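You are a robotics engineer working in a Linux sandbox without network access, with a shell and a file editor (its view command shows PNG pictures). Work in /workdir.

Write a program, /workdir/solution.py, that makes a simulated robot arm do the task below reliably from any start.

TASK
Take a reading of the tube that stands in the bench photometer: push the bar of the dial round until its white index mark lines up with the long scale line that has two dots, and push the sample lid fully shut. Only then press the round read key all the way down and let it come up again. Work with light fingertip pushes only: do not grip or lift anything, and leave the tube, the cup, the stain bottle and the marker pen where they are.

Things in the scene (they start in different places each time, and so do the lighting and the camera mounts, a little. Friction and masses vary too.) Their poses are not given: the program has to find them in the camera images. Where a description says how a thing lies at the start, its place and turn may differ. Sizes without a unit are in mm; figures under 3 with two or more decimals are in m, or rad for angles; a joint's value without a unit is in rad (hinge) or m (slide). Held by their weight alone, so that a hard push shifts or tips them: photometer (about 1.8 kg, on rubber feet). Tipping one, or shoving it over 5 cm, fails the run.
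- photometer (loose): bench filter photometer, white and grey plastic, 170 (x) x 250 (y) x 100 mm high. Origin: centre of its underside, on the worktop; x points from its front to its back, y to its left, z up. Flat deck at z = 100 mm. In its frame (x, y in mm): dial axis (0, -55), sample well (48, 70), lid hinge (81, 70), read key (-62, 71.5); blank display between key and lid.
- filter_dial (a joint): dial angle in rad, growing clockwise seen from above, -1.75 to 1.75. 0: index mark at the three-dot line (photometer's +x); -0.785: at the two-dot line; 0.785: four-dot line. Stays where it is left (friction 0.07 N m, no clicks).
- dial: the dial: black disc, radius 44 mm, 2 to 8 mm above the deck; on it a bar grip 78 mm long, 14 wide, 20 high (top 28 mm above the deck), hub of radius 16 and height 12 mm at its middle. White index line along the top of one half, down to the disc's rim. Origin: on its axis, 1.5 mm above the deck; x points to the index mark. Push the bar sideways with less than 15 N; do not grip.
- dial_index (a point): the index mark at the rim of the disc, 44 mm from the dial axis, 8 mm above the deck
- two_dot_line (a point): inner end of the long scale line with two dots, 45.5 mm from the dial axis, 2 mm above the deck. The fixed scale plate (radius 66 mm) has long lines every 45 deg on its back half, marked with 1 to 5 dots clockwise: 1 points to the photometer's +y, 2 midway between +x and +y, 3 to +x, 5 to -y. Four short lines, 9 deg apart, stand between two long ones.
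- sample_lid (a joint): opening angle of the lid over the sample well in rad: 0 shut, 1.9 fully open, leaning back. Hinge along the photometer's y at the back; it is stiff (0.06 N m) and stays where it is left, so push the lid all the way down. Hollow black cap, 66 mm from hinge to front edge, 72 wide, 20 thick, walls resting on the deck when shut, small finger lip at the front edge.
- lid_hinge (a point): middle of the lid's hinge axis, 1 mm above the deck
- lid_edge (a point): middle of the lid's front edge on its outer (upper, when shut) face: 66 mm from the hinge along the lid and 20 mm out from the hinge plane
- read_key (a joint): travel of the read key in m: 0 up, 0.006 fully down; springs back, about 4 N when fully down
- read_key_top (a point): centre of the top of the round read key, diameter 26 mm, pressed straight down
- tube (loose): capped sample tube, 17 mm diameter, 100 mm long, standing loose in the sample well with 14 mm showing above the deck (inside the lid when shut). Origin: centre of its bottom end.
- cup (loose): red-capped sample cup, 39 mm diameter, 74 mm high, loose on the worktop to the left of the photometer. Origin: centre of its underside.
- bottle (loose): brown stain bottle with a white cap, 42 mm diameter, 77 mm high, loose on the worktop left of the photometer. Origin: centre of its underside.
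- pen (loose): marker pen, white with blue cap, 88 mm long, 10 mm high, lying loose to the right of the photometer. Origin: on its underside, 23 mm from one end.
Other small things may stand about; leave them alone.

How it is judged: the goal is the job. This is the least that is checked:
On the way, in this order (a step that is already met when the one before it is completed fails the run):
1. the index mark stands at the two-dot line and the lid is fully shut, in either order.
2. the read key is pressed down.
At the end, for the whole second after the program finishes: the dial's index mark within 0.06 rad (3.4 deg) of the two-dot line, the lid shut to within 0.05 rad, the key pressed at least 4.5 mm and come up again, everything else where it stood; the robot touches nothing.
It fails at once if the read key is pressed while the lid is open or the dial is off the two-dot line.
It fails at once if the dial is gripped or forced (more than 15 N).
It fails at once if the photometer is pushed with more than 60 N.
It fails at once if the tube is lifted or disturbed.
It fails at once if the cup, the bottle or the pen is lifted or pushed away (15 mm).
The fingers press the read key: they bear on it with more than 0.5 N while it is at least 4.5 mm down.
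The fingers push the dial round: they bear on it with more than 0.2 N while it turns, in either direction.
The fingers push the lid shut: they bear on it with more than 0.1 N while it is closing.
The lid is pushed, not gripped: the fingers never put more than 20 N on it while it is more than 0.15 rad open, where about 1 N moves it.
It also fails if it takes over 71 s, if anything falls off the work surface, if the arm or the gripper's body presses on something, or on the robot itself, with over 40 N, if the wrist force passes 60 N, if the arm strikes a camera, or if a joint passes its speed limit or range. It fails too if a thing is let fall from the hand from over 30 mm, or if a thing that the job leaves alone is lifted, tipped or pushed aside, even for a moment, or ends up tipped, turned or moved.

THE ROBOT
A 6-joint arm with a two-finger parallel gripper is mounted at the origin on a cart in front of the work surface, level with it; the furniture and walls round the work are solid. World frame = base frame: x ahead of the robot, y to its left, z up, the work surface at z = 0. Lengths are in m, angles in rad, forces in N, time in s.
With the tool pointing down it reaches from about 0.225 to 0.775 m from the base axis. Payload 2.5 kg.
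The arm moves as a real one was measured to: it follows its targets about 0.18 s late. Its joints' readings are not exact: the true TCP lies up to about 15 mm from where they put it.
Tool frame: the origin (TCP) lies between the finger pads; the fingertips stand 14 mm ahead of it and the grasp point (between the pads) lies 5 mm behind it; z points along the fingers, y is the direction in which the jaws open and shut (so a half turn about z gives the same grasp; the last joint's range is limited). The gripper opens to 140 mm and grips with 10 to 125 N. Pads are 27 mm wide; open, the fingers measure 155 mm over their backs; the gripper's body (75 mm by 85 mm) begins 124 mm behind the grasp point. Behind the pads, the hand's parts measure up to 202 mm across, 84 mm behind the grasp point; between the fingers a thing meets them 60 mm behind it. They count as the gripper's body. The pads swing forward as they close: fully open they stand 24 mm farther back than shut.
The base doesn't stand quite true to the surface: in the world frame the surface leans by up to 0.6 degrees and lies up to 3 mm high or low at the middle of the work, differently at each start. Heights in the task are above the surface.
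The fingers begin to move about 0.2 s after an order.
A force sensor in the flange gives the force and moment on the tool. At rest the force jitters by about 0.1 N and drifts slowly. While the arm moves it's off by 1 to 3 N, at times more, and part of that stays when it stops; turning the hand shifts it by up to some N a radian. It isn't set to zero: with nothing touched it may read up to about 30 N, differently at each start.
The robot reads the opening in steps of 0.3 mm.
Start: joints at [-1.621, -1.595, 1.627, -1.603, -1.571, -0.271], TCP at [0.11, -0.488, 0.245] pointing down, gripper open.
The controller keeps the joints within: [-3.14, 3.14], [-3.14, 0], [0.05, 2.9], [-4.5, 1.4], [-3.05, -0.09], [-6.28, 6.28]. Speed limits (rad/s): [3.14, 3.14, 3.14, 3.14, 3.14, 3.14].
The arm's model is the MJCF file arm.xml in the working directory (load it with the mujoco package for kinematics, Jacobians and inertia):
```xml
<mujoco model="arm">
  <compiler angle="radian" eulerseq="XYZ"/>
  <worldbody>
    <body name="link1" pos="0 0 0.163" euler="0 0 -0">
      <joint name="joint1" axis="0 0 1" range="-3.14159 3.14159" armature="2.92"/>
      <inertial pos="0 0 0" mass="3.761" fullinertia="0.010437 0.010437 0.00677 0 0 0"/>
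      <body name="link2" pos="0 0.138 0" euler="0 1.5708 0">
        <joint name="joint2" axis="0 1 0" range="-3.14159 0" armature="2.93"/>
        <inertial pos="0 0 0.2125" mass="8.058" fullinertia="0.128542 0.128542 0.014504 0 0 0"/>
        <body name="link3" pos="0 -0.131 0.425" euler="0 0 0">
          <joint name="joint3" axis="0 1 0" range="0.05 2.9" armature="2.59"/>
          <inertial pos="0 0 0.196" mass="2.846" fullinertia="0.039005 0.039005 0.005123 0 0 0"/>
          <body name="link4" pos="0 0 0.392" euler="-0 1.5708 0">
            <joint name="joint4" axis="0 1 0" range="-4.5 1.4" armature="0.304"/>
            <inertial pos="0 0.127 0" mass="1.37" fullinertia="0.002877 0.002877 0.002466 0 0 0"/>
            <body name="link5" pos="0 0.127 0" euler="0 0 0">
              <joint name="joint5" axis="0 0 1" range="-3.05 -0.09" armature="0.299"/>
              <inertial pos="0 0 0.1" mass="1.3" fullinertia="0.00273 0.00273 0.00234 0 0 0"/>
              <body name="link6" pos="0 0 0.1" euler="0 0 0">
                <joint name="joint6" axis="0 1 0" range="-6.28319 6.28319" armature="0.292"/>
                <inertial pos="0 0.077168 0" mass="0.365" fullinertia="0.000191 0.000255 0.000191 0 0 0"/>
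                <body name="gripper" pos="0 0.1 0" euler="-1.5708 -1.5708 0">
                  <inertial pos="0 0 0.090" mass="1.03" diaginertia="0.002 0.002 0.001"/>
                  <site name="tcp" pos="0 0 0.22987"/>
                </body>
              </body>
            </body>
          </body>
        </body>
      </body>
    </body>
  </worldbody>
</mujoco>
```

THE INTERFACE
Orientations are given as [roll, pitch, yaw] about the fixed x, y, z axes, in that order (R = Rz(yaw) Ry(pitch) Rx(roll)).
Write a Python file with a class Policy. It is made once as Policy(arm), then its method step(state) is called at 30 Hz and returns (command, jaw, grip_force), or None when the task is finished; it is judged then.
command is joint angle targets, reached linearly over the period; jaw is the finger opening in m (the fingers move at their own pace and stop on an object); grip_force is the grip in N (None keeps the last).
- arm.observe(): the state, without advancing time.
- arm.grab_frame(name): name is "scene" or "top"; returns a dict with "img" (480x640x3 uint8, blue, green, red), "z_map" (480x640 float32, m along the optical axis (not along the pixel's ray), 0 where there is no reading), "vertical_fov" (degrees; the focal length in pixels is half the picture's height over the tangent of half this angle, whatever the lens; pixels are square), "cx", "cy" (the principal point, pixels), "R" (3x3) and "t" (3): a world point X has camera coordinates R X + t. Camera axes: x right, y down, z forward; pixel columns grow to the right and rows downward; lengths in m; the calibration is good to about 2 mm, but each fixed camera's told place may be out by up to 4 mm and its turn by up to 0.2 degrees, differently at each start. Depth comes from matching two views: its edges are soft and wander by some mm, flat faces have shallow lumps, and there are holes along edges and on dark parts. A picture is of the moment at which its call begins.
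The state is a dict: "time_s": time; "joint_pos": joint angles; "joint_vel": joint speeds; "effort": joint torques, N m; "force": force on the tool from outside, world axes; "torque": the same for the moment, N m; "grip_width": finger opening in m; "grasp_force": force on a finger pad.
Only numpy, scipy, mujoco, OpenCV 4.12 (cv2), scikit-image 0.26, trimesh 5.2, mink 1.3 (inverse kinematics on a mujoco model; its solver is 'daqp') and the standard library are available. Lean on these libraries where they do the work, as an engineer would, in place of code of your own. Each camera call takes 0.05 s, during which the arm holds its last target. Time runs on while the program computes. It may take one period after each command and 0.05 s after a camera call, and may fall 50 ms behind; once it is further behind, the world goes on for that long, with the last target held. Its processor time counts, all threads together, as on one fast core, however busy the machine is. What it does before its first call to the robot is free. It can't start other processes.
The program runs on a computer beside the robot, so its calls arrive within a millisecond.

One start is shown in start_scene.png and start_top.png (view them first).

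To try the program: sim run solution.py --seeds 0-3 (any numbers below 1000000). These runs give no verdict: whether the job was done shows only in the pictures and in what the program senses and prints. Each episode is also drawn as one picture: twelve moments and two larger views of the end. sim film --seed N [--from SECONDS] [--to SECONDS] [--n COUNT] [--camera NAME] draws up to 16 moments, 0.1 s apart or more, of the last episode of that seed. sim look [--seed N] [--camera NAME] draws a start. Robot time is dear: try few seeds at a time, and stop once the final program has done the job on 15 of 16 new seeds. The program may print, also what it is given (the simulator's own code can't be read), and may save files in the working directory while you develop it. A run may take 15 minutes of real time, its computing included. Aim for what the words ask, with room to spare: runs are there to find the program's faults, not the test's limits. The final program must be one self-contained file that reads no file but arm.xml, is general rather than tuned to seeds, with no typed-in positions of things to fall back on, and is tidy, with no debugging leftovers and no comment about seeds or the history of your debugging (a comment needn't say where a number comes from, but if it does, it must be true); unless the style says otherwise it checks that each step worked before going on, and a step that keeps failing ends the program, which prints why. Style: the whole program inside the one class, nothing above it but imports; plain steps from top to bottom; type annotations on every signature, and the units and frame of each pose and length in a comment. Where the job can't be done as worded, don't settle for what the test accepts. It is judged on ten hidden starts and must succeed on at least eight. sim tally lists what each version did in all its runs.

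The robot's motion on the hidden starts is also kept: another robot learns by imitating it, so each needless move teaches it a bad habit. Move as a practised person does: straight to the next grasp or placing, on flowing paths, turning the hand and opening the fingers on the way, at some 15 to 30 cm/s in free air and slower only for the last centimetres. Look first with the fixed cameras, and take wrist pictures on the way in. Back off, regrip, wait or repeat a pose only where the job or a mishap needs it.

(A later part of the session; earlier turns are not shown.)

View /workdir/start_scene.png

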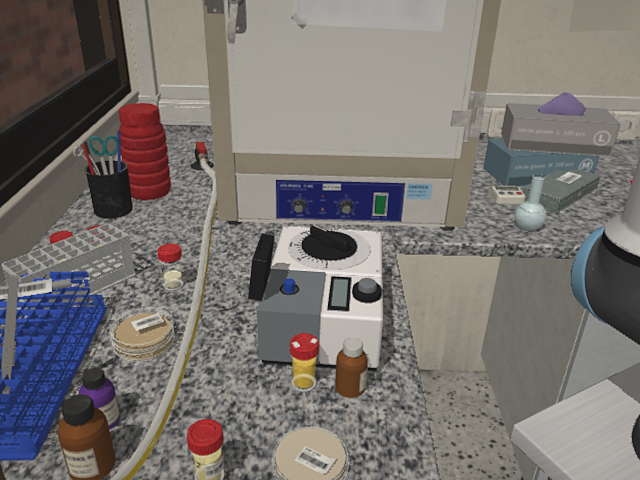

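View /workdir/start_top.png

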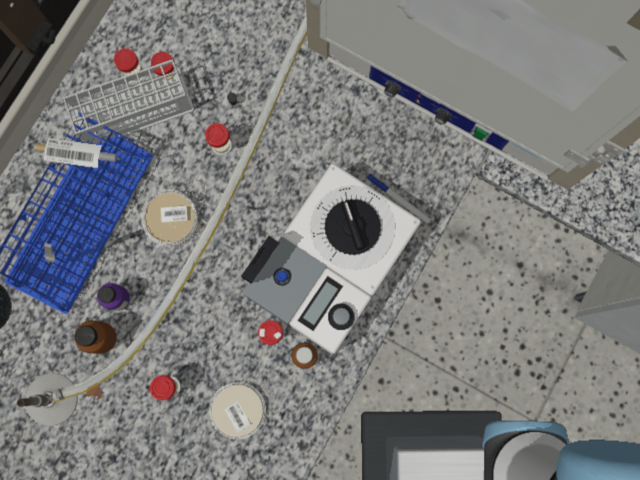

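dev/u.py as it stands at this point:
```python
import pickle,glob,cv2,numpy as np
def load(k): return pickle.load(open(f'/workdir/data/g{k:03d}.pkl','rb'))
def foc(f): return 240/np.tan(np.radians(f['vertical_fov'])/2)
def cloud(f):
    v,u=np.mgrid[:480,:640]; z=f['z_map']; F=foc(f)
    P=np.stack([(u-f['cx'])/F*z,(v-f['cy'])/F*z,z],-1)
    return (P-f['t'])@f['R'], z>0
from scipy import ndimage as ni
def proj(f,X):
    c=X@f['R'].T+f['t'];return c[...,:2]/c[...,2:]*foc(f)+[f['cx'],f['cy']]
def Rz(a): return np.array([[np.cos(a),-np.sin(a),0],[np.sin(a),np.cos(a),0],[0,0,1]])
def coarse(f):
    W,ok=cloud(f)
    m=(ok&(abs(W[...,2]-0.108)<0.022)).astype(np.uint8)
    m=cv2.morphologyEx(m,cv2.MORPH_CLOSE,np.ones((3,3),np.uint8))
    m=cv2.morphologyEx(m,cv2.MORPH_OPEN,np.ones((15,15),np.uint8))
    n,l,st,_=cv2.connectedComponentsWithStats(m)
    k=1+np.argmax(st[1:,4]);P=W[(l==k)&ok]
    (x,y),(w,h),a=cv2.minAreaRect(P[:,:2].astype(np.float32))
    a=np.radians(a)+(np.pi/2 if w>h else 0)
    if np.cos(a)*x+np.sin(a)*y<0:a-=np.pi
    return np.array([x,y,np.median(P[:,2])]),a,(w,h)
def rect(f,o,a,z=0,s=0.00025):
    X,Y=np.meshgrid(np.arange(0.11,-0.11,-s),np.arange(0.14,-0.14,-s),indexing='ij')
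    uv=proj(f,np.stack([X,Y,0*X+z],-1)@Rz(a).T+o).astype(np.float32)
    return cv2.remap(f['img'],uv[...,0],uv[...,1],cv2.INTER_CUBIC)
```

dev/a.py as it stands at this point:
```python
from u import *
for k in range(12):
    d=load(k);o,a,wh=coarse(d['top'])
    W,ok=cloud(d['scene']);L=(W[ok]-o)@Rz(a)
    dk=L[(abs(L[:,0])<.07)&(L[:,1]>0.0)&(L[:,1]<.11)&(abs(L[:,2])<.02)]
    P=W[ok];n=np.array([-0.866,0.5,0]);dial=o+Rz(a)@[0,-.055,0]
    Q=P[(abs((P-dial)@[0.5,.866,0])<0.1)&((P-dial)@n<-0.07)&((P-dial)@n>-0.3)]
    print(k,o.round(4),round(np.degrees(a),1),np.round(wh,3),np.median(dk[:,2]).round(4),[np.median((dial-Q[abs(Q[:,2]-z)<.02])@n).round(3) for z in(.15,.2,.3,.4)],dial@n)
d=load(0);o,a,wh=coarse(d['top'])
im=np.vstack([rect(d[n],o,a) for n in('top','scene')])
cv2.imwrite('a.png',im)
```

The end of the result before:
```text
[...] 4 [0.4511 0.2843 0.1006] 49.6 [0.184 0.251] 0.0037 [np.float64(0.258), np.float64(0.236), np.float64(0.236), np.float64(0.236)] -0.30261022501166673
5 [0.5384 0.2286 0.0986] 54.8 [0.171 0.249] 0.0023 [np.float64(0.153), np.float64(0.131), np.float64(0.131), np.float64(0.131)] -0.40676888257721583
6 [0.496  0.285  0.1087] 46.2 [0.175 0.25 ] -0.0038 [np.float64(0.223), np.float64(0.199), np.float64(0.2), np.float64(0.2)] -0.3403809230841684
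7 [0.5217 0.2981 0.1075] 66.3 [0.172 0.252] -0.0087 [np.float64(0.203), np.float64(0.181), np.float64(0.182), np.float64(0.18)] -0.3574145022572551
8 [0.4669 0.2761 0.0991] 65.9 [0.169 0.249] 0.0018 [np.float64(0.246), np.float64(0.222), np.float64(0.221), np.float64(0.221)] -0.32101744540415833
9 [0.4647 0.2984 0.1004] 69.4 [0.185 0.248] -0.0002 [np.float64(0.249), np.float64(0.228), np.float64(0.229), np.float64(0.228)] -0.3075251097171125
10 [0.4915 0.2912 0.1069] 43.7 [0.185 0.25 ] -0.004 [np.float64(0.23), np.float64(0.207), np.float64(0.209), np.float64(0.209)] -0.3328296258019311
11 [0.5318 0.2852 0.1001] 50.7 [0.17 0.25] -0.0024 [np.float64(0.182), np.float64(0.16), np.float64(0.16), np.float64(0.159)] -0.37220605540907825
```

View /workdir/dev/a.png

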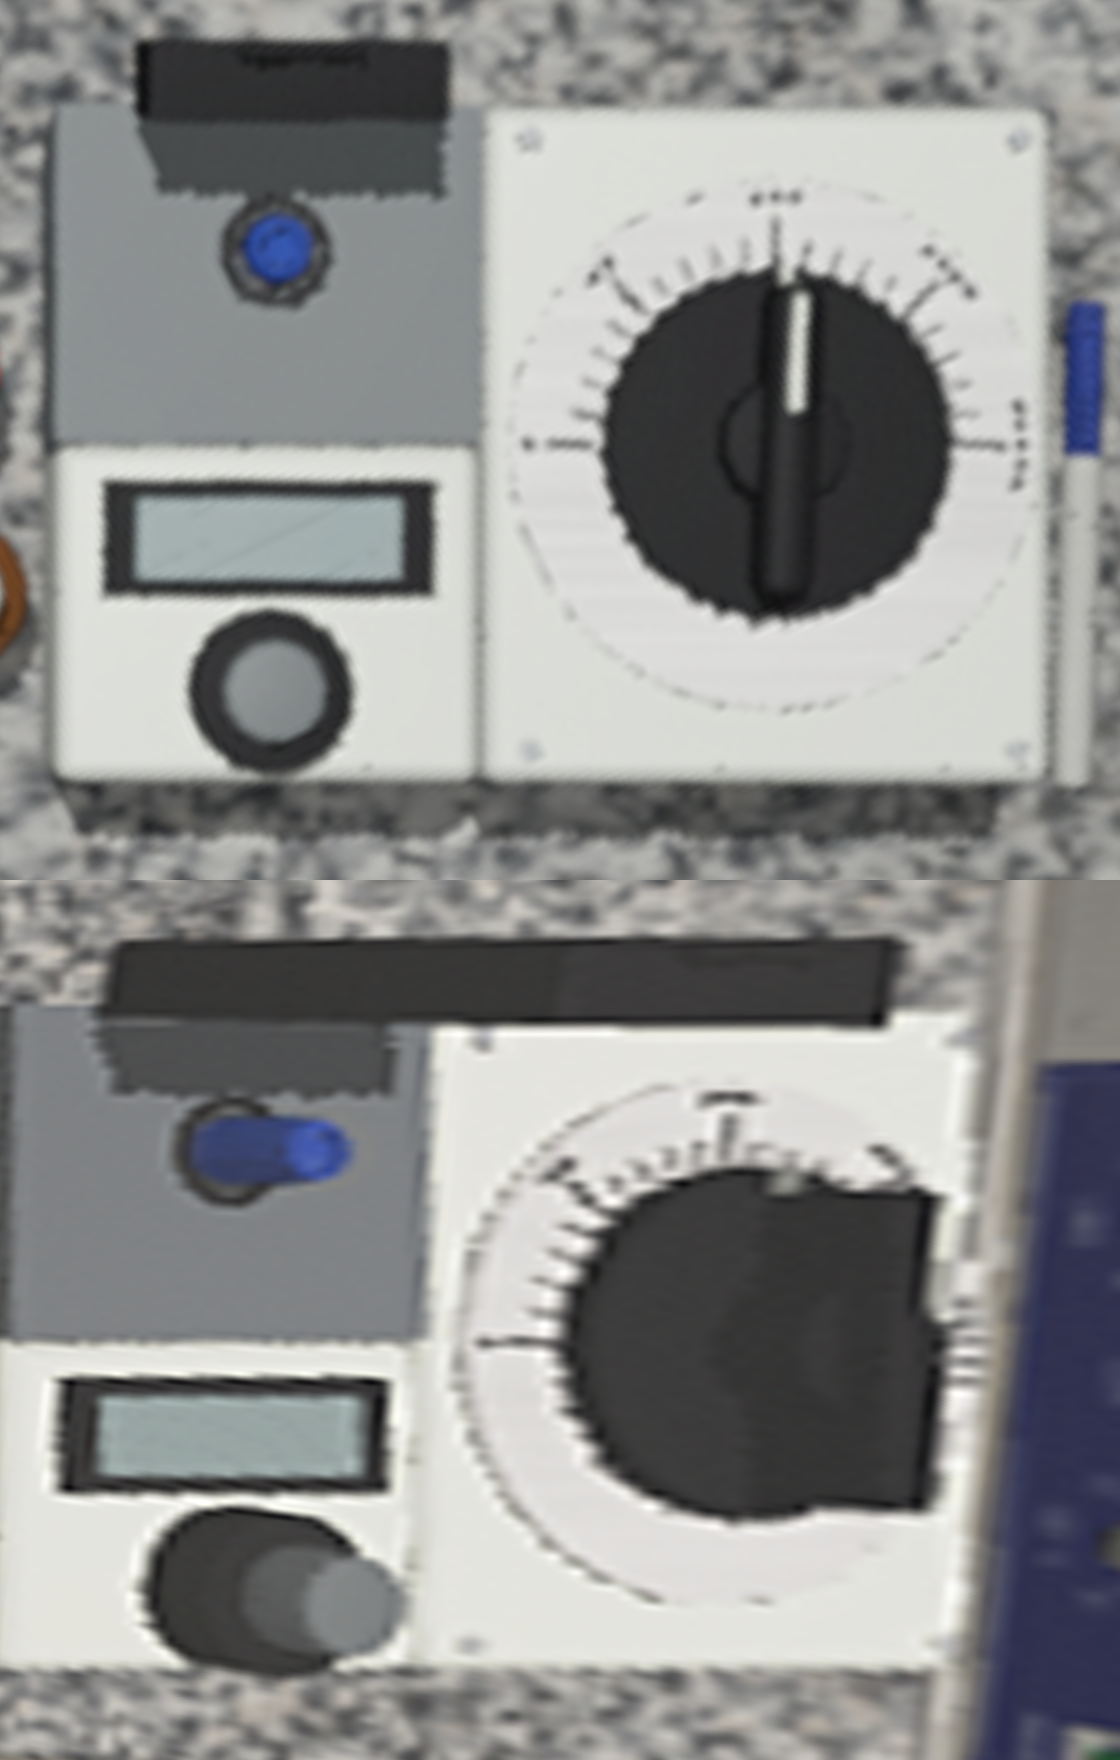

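```bash
cd /workdir; cat > dev/ex1.py <<'E'
import pickle, os, numpy as np, mujoco, cv2
from scipy.spatial.transform import Rotation as Ro
def foc(f): return 240/np.tan(np.radians(f['vertical_fov'])/2)
def cloud(f):
    v,u=np.mgrid[:480,:640]; z=f['z_map']; F=foc(f)
    P=np.stack([(u-f['cx'])/F*z,(v-f['cy'])/F*z,z],-1)
    return (P-f['t'])@f['R'], z>0
def Rz(a): return np.array([[np.cos(a),-np.sin(a),0],[np.sin(a),np.cos(a),0],[0,0,1]])
def coarse(f):
    W,ok=cloud(f)
    m=(ok&(abs(W[...,2]-0.108)<0.022)).astype(np.uint8)
    m=cv2.morphologyEx(m,cv2.MORPH_CLOSE,np.ones((3,3),np.uint8))
    m=cv2.morphologyEx(m,cv2.MORPH_OPEN,np.ones((15,15),np.uint8))
    n,l,st,_=cv2.connectedComponentsWithStats(m)
    k=1+np.argmax(st[1:,4]);P=W[(l==k)&ok]
    (x,y),(w,h),a=cv2.minAreaRect(P[:,:2].astype(np.float32))
    a=np.radians(a)+(np.pi/2 if w>h else 0)
    if np.cos(a)*x+np.sin(a)*y<0:a-=np.pi
    return np.array([x,y,0.1]),a
class Policy:
    def __init__(s, arm):
        s.m=mujoco.MjModel.from_xml_path('arm.xml');s.d=mujoco.MjData(s.m)
        s.arm=arm;s.g=s.run();s.log=[];s.pics=[]
    def fk(s,q):
        s.d.qpos[:]=q;mujoco.mj_kinematics(s.m,s.d);mujoco.mj_comPos(s.m,s.d)
        R=s.d.site_xmat[0].reshape(3,3).copy();return s.d.site_xpos[0]+R[:,2]*.014,R
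    def ik(s,p,yaw):
        Rt=Rz(yaw)@np.array([[0,1,0],[1,0,0],[0,0,-1.]]);q=s.q.copy();J=np.zeros((6,6))
        for i in range(4):
            x,R=s.fk(q);mujoco.mj_jac(s.m,s.d,J[:3],J[3:],x,s.m.nbody-1)
            q+=np.linalg.solve(J,np.r_[p-x,Ro.from_matrix(Rt@R.T).as_rotvec()])
        s.q=q;s.p=p;s.yaw=yaw;return q
    def move(s,p,yaw,T,hold=12):
        p0,y0=s.p,s.yaw;n=int(T*30)
        for i in range(1,n+1):
            u=i/n;u=u**3*(10-15*u+6*u*u);yield s.ik(p0+(p-p0)*u,y0+(yaw-y0)*u)
        for i in range(hold):yield s.q
    def snap(s):
        st=s.arm.observe();s.pics.append(dict(state=st,fk=s.fk(st['joint_pos']),top=s.arm.grab_frame('top'),scene=s.arm.grab_frame('scene')))
    def run(s):
        s.q=s.s['joint_pos'].copy();s.p,R=s.fk(s.q);s.yaw=np.arctan2(R[1,1],R[0,1]);print(s.yaw,R)
        s.snap();o,a=coarse(s.pics[0]['top']);W=lambda *v:o+Rz(a)@np.array(v)
        a0=a+np.pi*np.round((s.yaw+1.0-a-0.8)/np.pi);print(a,a0)
        yield from s.move(W(-.05,0,.09),a0+0.2,4);s.snap()
        yield from s.move(W(.009,-.02,.055),a0+0.2,1);s.snap()
        yield from s.move(W(-.033,-.04,.055),a0+1.57,1.5);s.snap()
        yield from s.move(W(-.034,-.068,.055),a0+2.356,1);s.snap()
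        yield from s.move(W(0.01,.03,.05),a0+3.14,1.2);s.snap()
        yield from s.move(W(0.01,.03,.02),a0+3.14,.6);s.snap()
        f0=s.s['force'][2]
        while s.s['force'][2]-f0<3 and s.p[2]>0.075: yield s.ik(s.p-[0,0,.008/30],s.yaw)
        for i in range(20):yield s.q
        s.snap()
        yield from s.move(W(0.01,.03,.05),a0+3.14,.8)
        pickle.dump((s.log,s.pics,o,a),open('/workdir/data/ex1.pkl','wb'))
    def step(s, st):
        s.s=st;q=next(s.g,None)
        if q is None:return None
        s.log.append((st,q.copy(),s.p.copy(),s.fk(st['joint_pos'])[0]))
        return q,0.0,20
E
sim run dev/ex1.py --seeds 3; ls pics; cd dev; cat > a.py <<'E'
from u import *
log,pics,o,a=pickle.load(open('../data/ex1.pkl','rb'))
cv2.imwrite('a.png',np.vstack([np.hstack([p['top']['img'],p['scene']['img'],cv2.applyColorMap(np.clip((p['scene']['z_map']-.7)/.4*255,0,255).astype(np.uint8),cv2.COLORMAP_TURBO)]) for p in [pics[i] for i in(1,3,4,7)]]))
for st,q,p,x in log[:140:5]+log[-120:-20:2]: print(round(st['time_s'],2),p.round(4),x.round(4),(st['force']-log[0][0]['force']).round(2),st['grip_width'])
E
python a.py
```

View /workdir/dev/a.png

```text
seed 3: ran (17.66 s, 0.06 s of it while the program computed)
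  peaks (forces smoothed over 0.04 s; joint_speed as a share of its limit): {'wrist_N': 21.59, 'joint_speed': 0.55}
  printed:
    -2.9207926535606554 [[ 2.19010271e-01 -9.75722553e-01 -7.06713460e-06]
     [-9.75722553e-01 -2.19010271e-01  3.04946954e-06]
     [-4.52321127e-06  6.22769747e-06 -1.00000000e+00]]
    1.047450751237237 -2.094141902352556
seed 3 drawn, picture: /workdir/pics/film_13_3.png
1 run
film_13_3.png
0.0 [ 0.1095 -0.4879  0.2312] [ 0.1095 -0.4879  0.2312] [0. 0. 0.] 0.13987999999999998
0.27 [ 0.1099 -0.4871  0.2311] [ 0.1095 -0.4878  0.2312] [-0.11  0.22 -0.21] 0.13987999999999998
0.43 [ 0.112  -0.4834  0.2309] [ 0.1099 -0.4871  0.2311] [-0.46 -0.14 -0.47] 0.10921399999999999
0.6 [ 0.1168 -0.4751  0.2304] [ 0.1117 -0.484   0.2309] [-0.55 -0.14 -0.12] 0.067788
0.77 [ 0.1248 -0.461   0.2295] [ 0.1159 -0.4767  0.2305] [-0.64 -0.88 -1.11] 0.026092999999999998
0.93 [ 0.1365 -0.4404  0.2282] [ 0.1232 -0.4639  0.2297] [-0.52 -0.91 -0.17] 0.0
1.1 [ 0.1519 -0.4133  0.2266] [ 0.1342 -0.4448  0.2286] [ 0.08 -0.39 -0.59] 0.0
1.27 [ 0.171  -0.3797  0.2245] [ 0.1489 -0.4193  0.2271] [-0.37 -0.3   0.29] 0.0
1.43 [ 0.1934 -0.3404  0.222 ] [ 0.1673 -0.3874  0.2252] [ 0.32 -0.11  0.91] 0.0
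1.6 [ 0.2185 -0.2962  0.2193] [ 0.1891 -0.3496  0.2229] [-1.38 -1.66  1.86] 0.0
1.77 [ 0.2458 -0.2481  0.2163] [ 0.2138 -0.3067  0.2202] [-0.41 -1.04  1.17] 0.0
1.93 [ 0.2746 -0.1976  0.2132] [ 0.2409 -0.2599  0.2172] [-0.11 -2.3  -0.32] 0.0
2.1 [ 0.304  -0.1459  0.21  ] [ 0.2695 -0.2103  0.2141] [-2.55 -0.54  0.42] 0.0
2.27 [ 0.3332 -0.0945  0.2068] [ 0.2987 -0.1593  0.2108] [ 1.12  0.18 -0.33] 0.0
2.43 [ 0.3615 -0.0448  0.2037] [ 0.3277 -0.1083  0.2077] [-0.75 -0.98  1.91] 0.0
2.6 [0.388  0.0018 0.2008] [ 0.3559 -0.0585  0.2047] [-0.7   0.13 -1.97] 0.0
2.77 [0.4121 0.0442 0.1981] [ 0.3825 -0.0113  0.2018] [-0.66 -0.72 -0.87] 0.0
2.93 [0.4332 0.0813 0.1958] [0.4069 0.0322 0.1992] [-1.34 -0.01 -0.93] 0.0
3.1 [0.4509 0.1124 0.1939] [0.4284 0.0708 0.1968] [-3.4  -0.3  -0.87] 0.0
3.27 [0.4648 0.1369 0.1924] [0.4466 0.1035 0.1947] [-0.73  0.23 -0.61] 0.0
3.43 [0.475  0.1549 0.1913] [0.4613 0.1299 0.193 ] [-2.43  0.36  0.36] 0.0
3.6 [0.4817 0.1666 0.1905] [0.4723 0.1496 0.1917] [-1.92  0.32  0.  ] 0.0
3.77 [0.4852 0.1728 0.1902] [0.4798 0.163  0.1908] [-0.51  0.42  0.3 ] 0.0
3.93 [0.4865 0.1751 0.19  ] [0.4841 0.1708 0.1903] [-0.88  0.57  0.2 ] 0.0
4.1 [0.4866 0.1753 0.19  ] [0.486  0.1742 0.19  ] [-1.63  0.11 -0.01] 0.0
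4.27 [0.4866 0.1753 0.19  ] [0.4865 0.1751 0.19  ] [-0.93  0.24 -0.21] 0.0
4.43 [0.4866 0.1753 0.19  ] [0.4866 0.1753 0.19  ] [-1.61 -0.43 -0.09] 0.0
4.7 [0.4875 0.1761 0.1893] [0.4867 0.1753 0.19  ] [-1.67  0.13  0.38] 0.0
12.1 [0.4907 0.2423 0.12  ] [0.4906 0.2423 0.1207] [-1.1  -2.41  0.22] 0.0
12.17 [0.4907 0.2423 0.12  ] [0.4906 0.2423 0.1203] [-0.56 -2.51 -0.29] 0.0
12.23 [0.4907 0.2423 0.12  ] [0.4906 0.2423 0.1202] [-1.   -2.51  0.19] 0.0
12.3 [0.4907 0.2423 0.1197] [0.4906 0.2423 0.1201] [-0.88 -2.1  -0.11] 0.0
12.47 [0.4907 0.2423 0.1192] [0.4907 0.2423 0.12  ] [-0.82 -2.52 -0.01] 0.0
12.53 [0.4907 0.2423 0.1187] [0.4907 0.2423 0.1199] [-0.97 -1.92 -0.01] 0.0
12.6 [0.4907 0.2423 0.1181] [0.4907 0.2423 0.1196] [-0.74 -2.05  0.25] 0.0
12.67 [0.4907 0.2423 0.1176] [0.4907 0.2423 0.1191] [-0.94 -1.97  0.  ] 0.0
12.73 [0.4907 0.2423 0.1171] [0.4907 0.2423 0.1187] [-0.83 -2.09 -0.2 ] 0.0
12.8 [0.4907 0.2423 0.1165] [0.4907 0.2423 0.1182] [-0.78 -2.17 -0.1 ] 0.0
12.87 [0.4907 0.2423 0.116 ] [0.4907 0.2423 0.1176] [-1.06 -2.21  0.  ] 0.0
12.93 [0.4907 0.2423 0.1155] [0.4907 0.2423 0.1171] [-0.51 -1.7  -0.36] 0.0
13.0 [0.4907 0.2423 0.1149] [0.4907 0.2423 0.1166] [-0.72 -1.98 -0.33] 0.0
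13.07 [0.4907 0.2423 0.1144] [0.4907 0.2423 0.1161] [-1.01 -1.63 -0.43] 0.0
13.13 [0.4907 0.2423 0.1139] [0.4906 0.2423 0.1155] [-0.83 -2.22  0.15] 0.0
13.2 [0.4907 0.2423 0.1133] [0.4907 0.2423 0.115 ] [-0.97 -1.99  0.02] 0.0
13.27 [0.4907 0.2423 0.1128] [0.4907 0.2423 0.1145] [-1.04 -2.2  -0.49] 0.0
13.33 [0.4907 0.2423 0.1123] [0.4907 0.2423 0.1139] [-1.32 -2.18  0.04] 0.0
13.4 [0.4907 0.2423 0.1117] [0.4907 0.2423 0.1134] [-0.82 -2.21  0.11] 0.0
13.47 [0.4907 0.2423 0.1112] [0.4907 0.2423 0.1129] [-0.45 -2.05 -0.05] 0.0
13.53 [0.4907 0.2423 0.1107] [0.4907 0.2423 0.1123] [-0.89 -2.12 -0.54] 0.0
13.6 [0.4907 0.2423 0.1101] [0.4907 0.2423 0.1118] [-0.8  -2.07 -0.72] 0.0
13.67 [0.4907 0.2423 0.1096] [0.4907 0.2423 0.1113] [-0.63 -1.85 -0.12] 0.0
13.73 [0.4907 0.2423 0.1091] [0.4907 0.2423 0.1107] [-0.83 -2.29  0.16] 0.0
13.8 [0.4907 0.2423 0.1085] [0.4907 0.2423 0.1102] [-1.26 -2.31  0.18] 0.0
13.87 [0.4907 0.2423 0.108 ] [0.4907 0.2423 0.1097] [-0.96 -2.17 -0.21] 0.0
13.93 [0.4907 0.2423 0.1075] [0.4907 0.2423 0.1091] [-0.98 -2.08 -0.  ] 0.0
14.0 [0.4907 0.2423 0.1069] [0.4907 0.2423 0.1086] [-1.25 -1.84  0.33] 0.0
14.07 [0.4907 0.2423 0.1064] [0.4907 0.2423 0.1081] [-1.31 -1.72  0.14] 0.0
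14.13 [0.4907 0.2423 0.1059] [0.4907 0.2423 0.1075] [-1.15 -1.77 -0.08] 0.0
14.2 [0.4907 0.2423 0.1053] [0.4907 0.2423 0.107 ] [-0.98 -1.68 -0.51] 0.0
14.27 [0.4907 0.2423 0.1048] [0.4907 0.2423 0.1065] [-1.31 -1.59 -0.06] 0.0
14.33 [0.4907 0.2423 0.1045] [0.4907 0.2423 0.106 ] [-2.93 -1.7   6.42] -0.0
14.4 [0.4907 0.2423 0.1045] [0.4908 0.2424 0.1059] [-5.73 -3.13 12.61] -0.0
14.47 [0.4907 0.2423 0.1045] [0.4908 0.2424 0.1058] [-7.49 -3.3  16.6 ] -0.0
14.53 [0.4907 0.2423 0.1045] [0.4908 0.2424 0.1058] [-8.48 -3.53 18.12] -0.0
14.6 [0.4907 0.2423 0.1045] [0.4909 0.2424 0.1058] [-9.06 -3.63 18.91] -0.0
14.67 [0.4907 0.2423 0.1045] [0.4909 0.2424 0.1058] [-8.79 -3.47 19.38] -0.0
14.73 [0.4907 0.2423 0.1045] [0.4909 0.2424 0.1058] [-9.1  -3.53 19.71] -0.0
14.8 [0.4907 0.2423 0.1045] [0.4909 0.2424 0.1058] [-9.   -3.69 19.76] -0.0
14.87 [0.4907 0.2423 0.1045] [0.4909 0.2424 0.1058] [-9.39 -3.97 19.67] -0.0
14.93 [0.4907 0.2423 0.1045] [0.4909 0.2424 0.1058] [-9.13 -3.69 19.85] -0.0
15.0 [0.4907 0.2423 0.1046] [0.4909 0.2424 0.1058] [-9.29 -3.55 19.74] -0.0
15.17 [0.4907 0.2423 0.1053] [0.4909 0.2424 0.1058] [-9.21 -3.42 19.69] -0.0
15.23 [0.4907 0.2423 0.1075] [0.4909 0.2424 0.1058] [-8.71 -3.85 17.58] -0.0
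15.3 [0.4907 0.2423 0.1115] [0.4908 0.2424 0.106 ] [-5.17 -3.24  8.96] -0.0
15.37 [0.4907 0.2423 0.117 ] [0.4906 0.2423 0.1066] [-0.49 -2.03 -0.55] -0.0
15.43 [0.4907 0.2423 0.1237] [0.4905 0.2423 0.1088] [-0.73 -2.17 -0.98] -0.0
15.5 [0.4907 0.2423 0.1308] [0.4906 0.2423 0.1126] [-0.1  -1.7  -0.93] -0.0
15.57 [0.4907 0.2423 0.1375] [0.4906 0.2423 0.1178] [-0.66 -2.45 -1.01] -0.0
```

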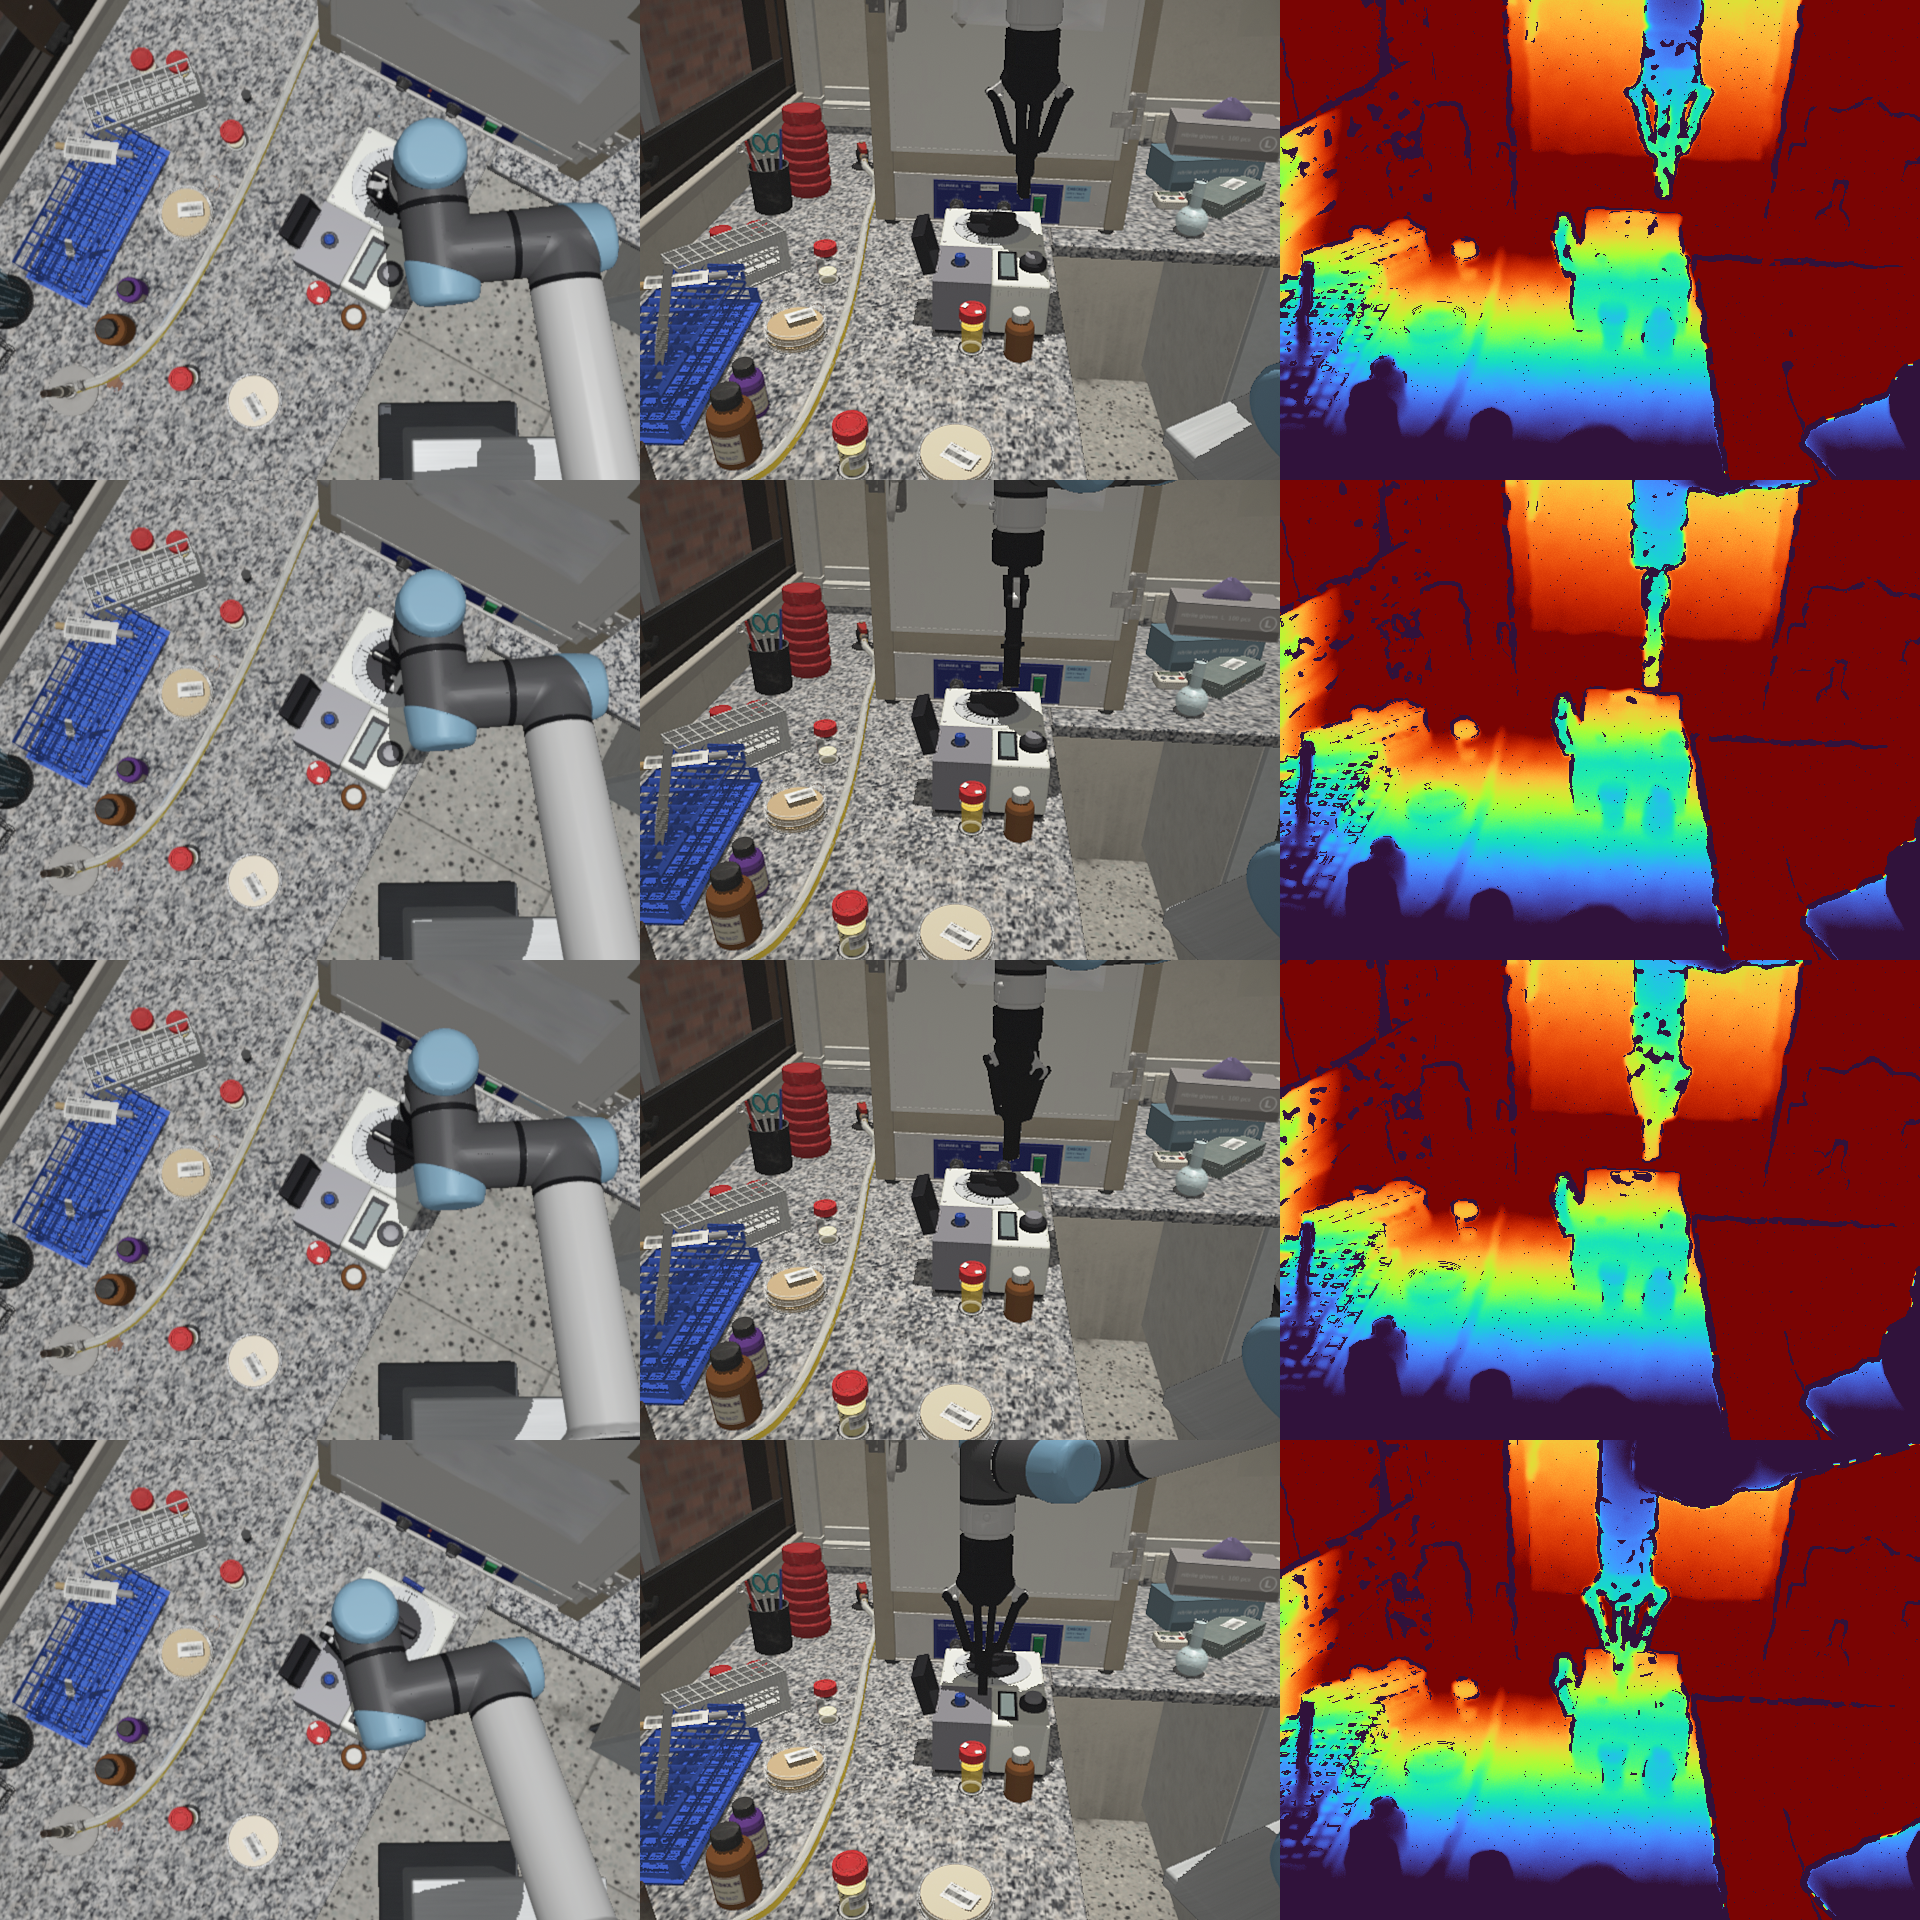

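```bash
cd /workdir/dev; cat > a.py <<'E'
from u import *
log,pics,o,a=pickle.load(open('../data/ex1.pkl','rb'))
rows=[];r2=[];r3=[]
for p in pics[1:6]:
    f=p['scene'];x,R=p['fk'];u,v=proj(f,x);u0,v0=int(u)-50,int(v)-170
    im=cv2.resize(f['img'][max(v0,0):max(v0,0)+200,u0:u0+100],None,fx=4,fy=4,interpolation=cv2.INTER_NEAREST)
    im=(255*(im/255.)**.6).astype(np.uint8)
    cv2.circle(im,(int((u-u0+.5)*4),int((v-max(v0,0)+.5)*4)),3,(0,0,255),-1);rows.append(im)
    W,ok=cloud(f);L=(W[ok]-x);c=-f['R'].T@f['t'];e=x-c;e[2]=0;e/=np.linalg.norm(e);B=np.array([e,np.cross([0,0,1],e),[0,0,1]])
    L=L@B.T;L=L[(abs(L[:,0])<.1)&(abs(L[:,1])<.08)&(L[:,2]>-.02)&(L[:,2]<.28)]
    im=np.full((800,400,3),255,np.uint8)
    for g in range(0,800,25):cv2.line(im,(0,g),(400,g),(220,220,220));cv2.line(im,(g,0),(g,800),(220,220,220))
    cv2.line(im,(200,0),(200,800),(0,0,255));cv2.line(im,(0,725),(400,725),(0,0,255))
    for q in L: cv2.circle(im,(int(200+q[0]*2500),int(725-q[2]*2500)),1,(0,0,0) if abs(q[1])<.012 else (255,160,0),-1)
    r2.append(im)
cv2.imwrite('a.png',np.vstack([np.hstack(rows),np.hstack(r2)]))
E
python a.py
```

View /workdir/dev/a.png

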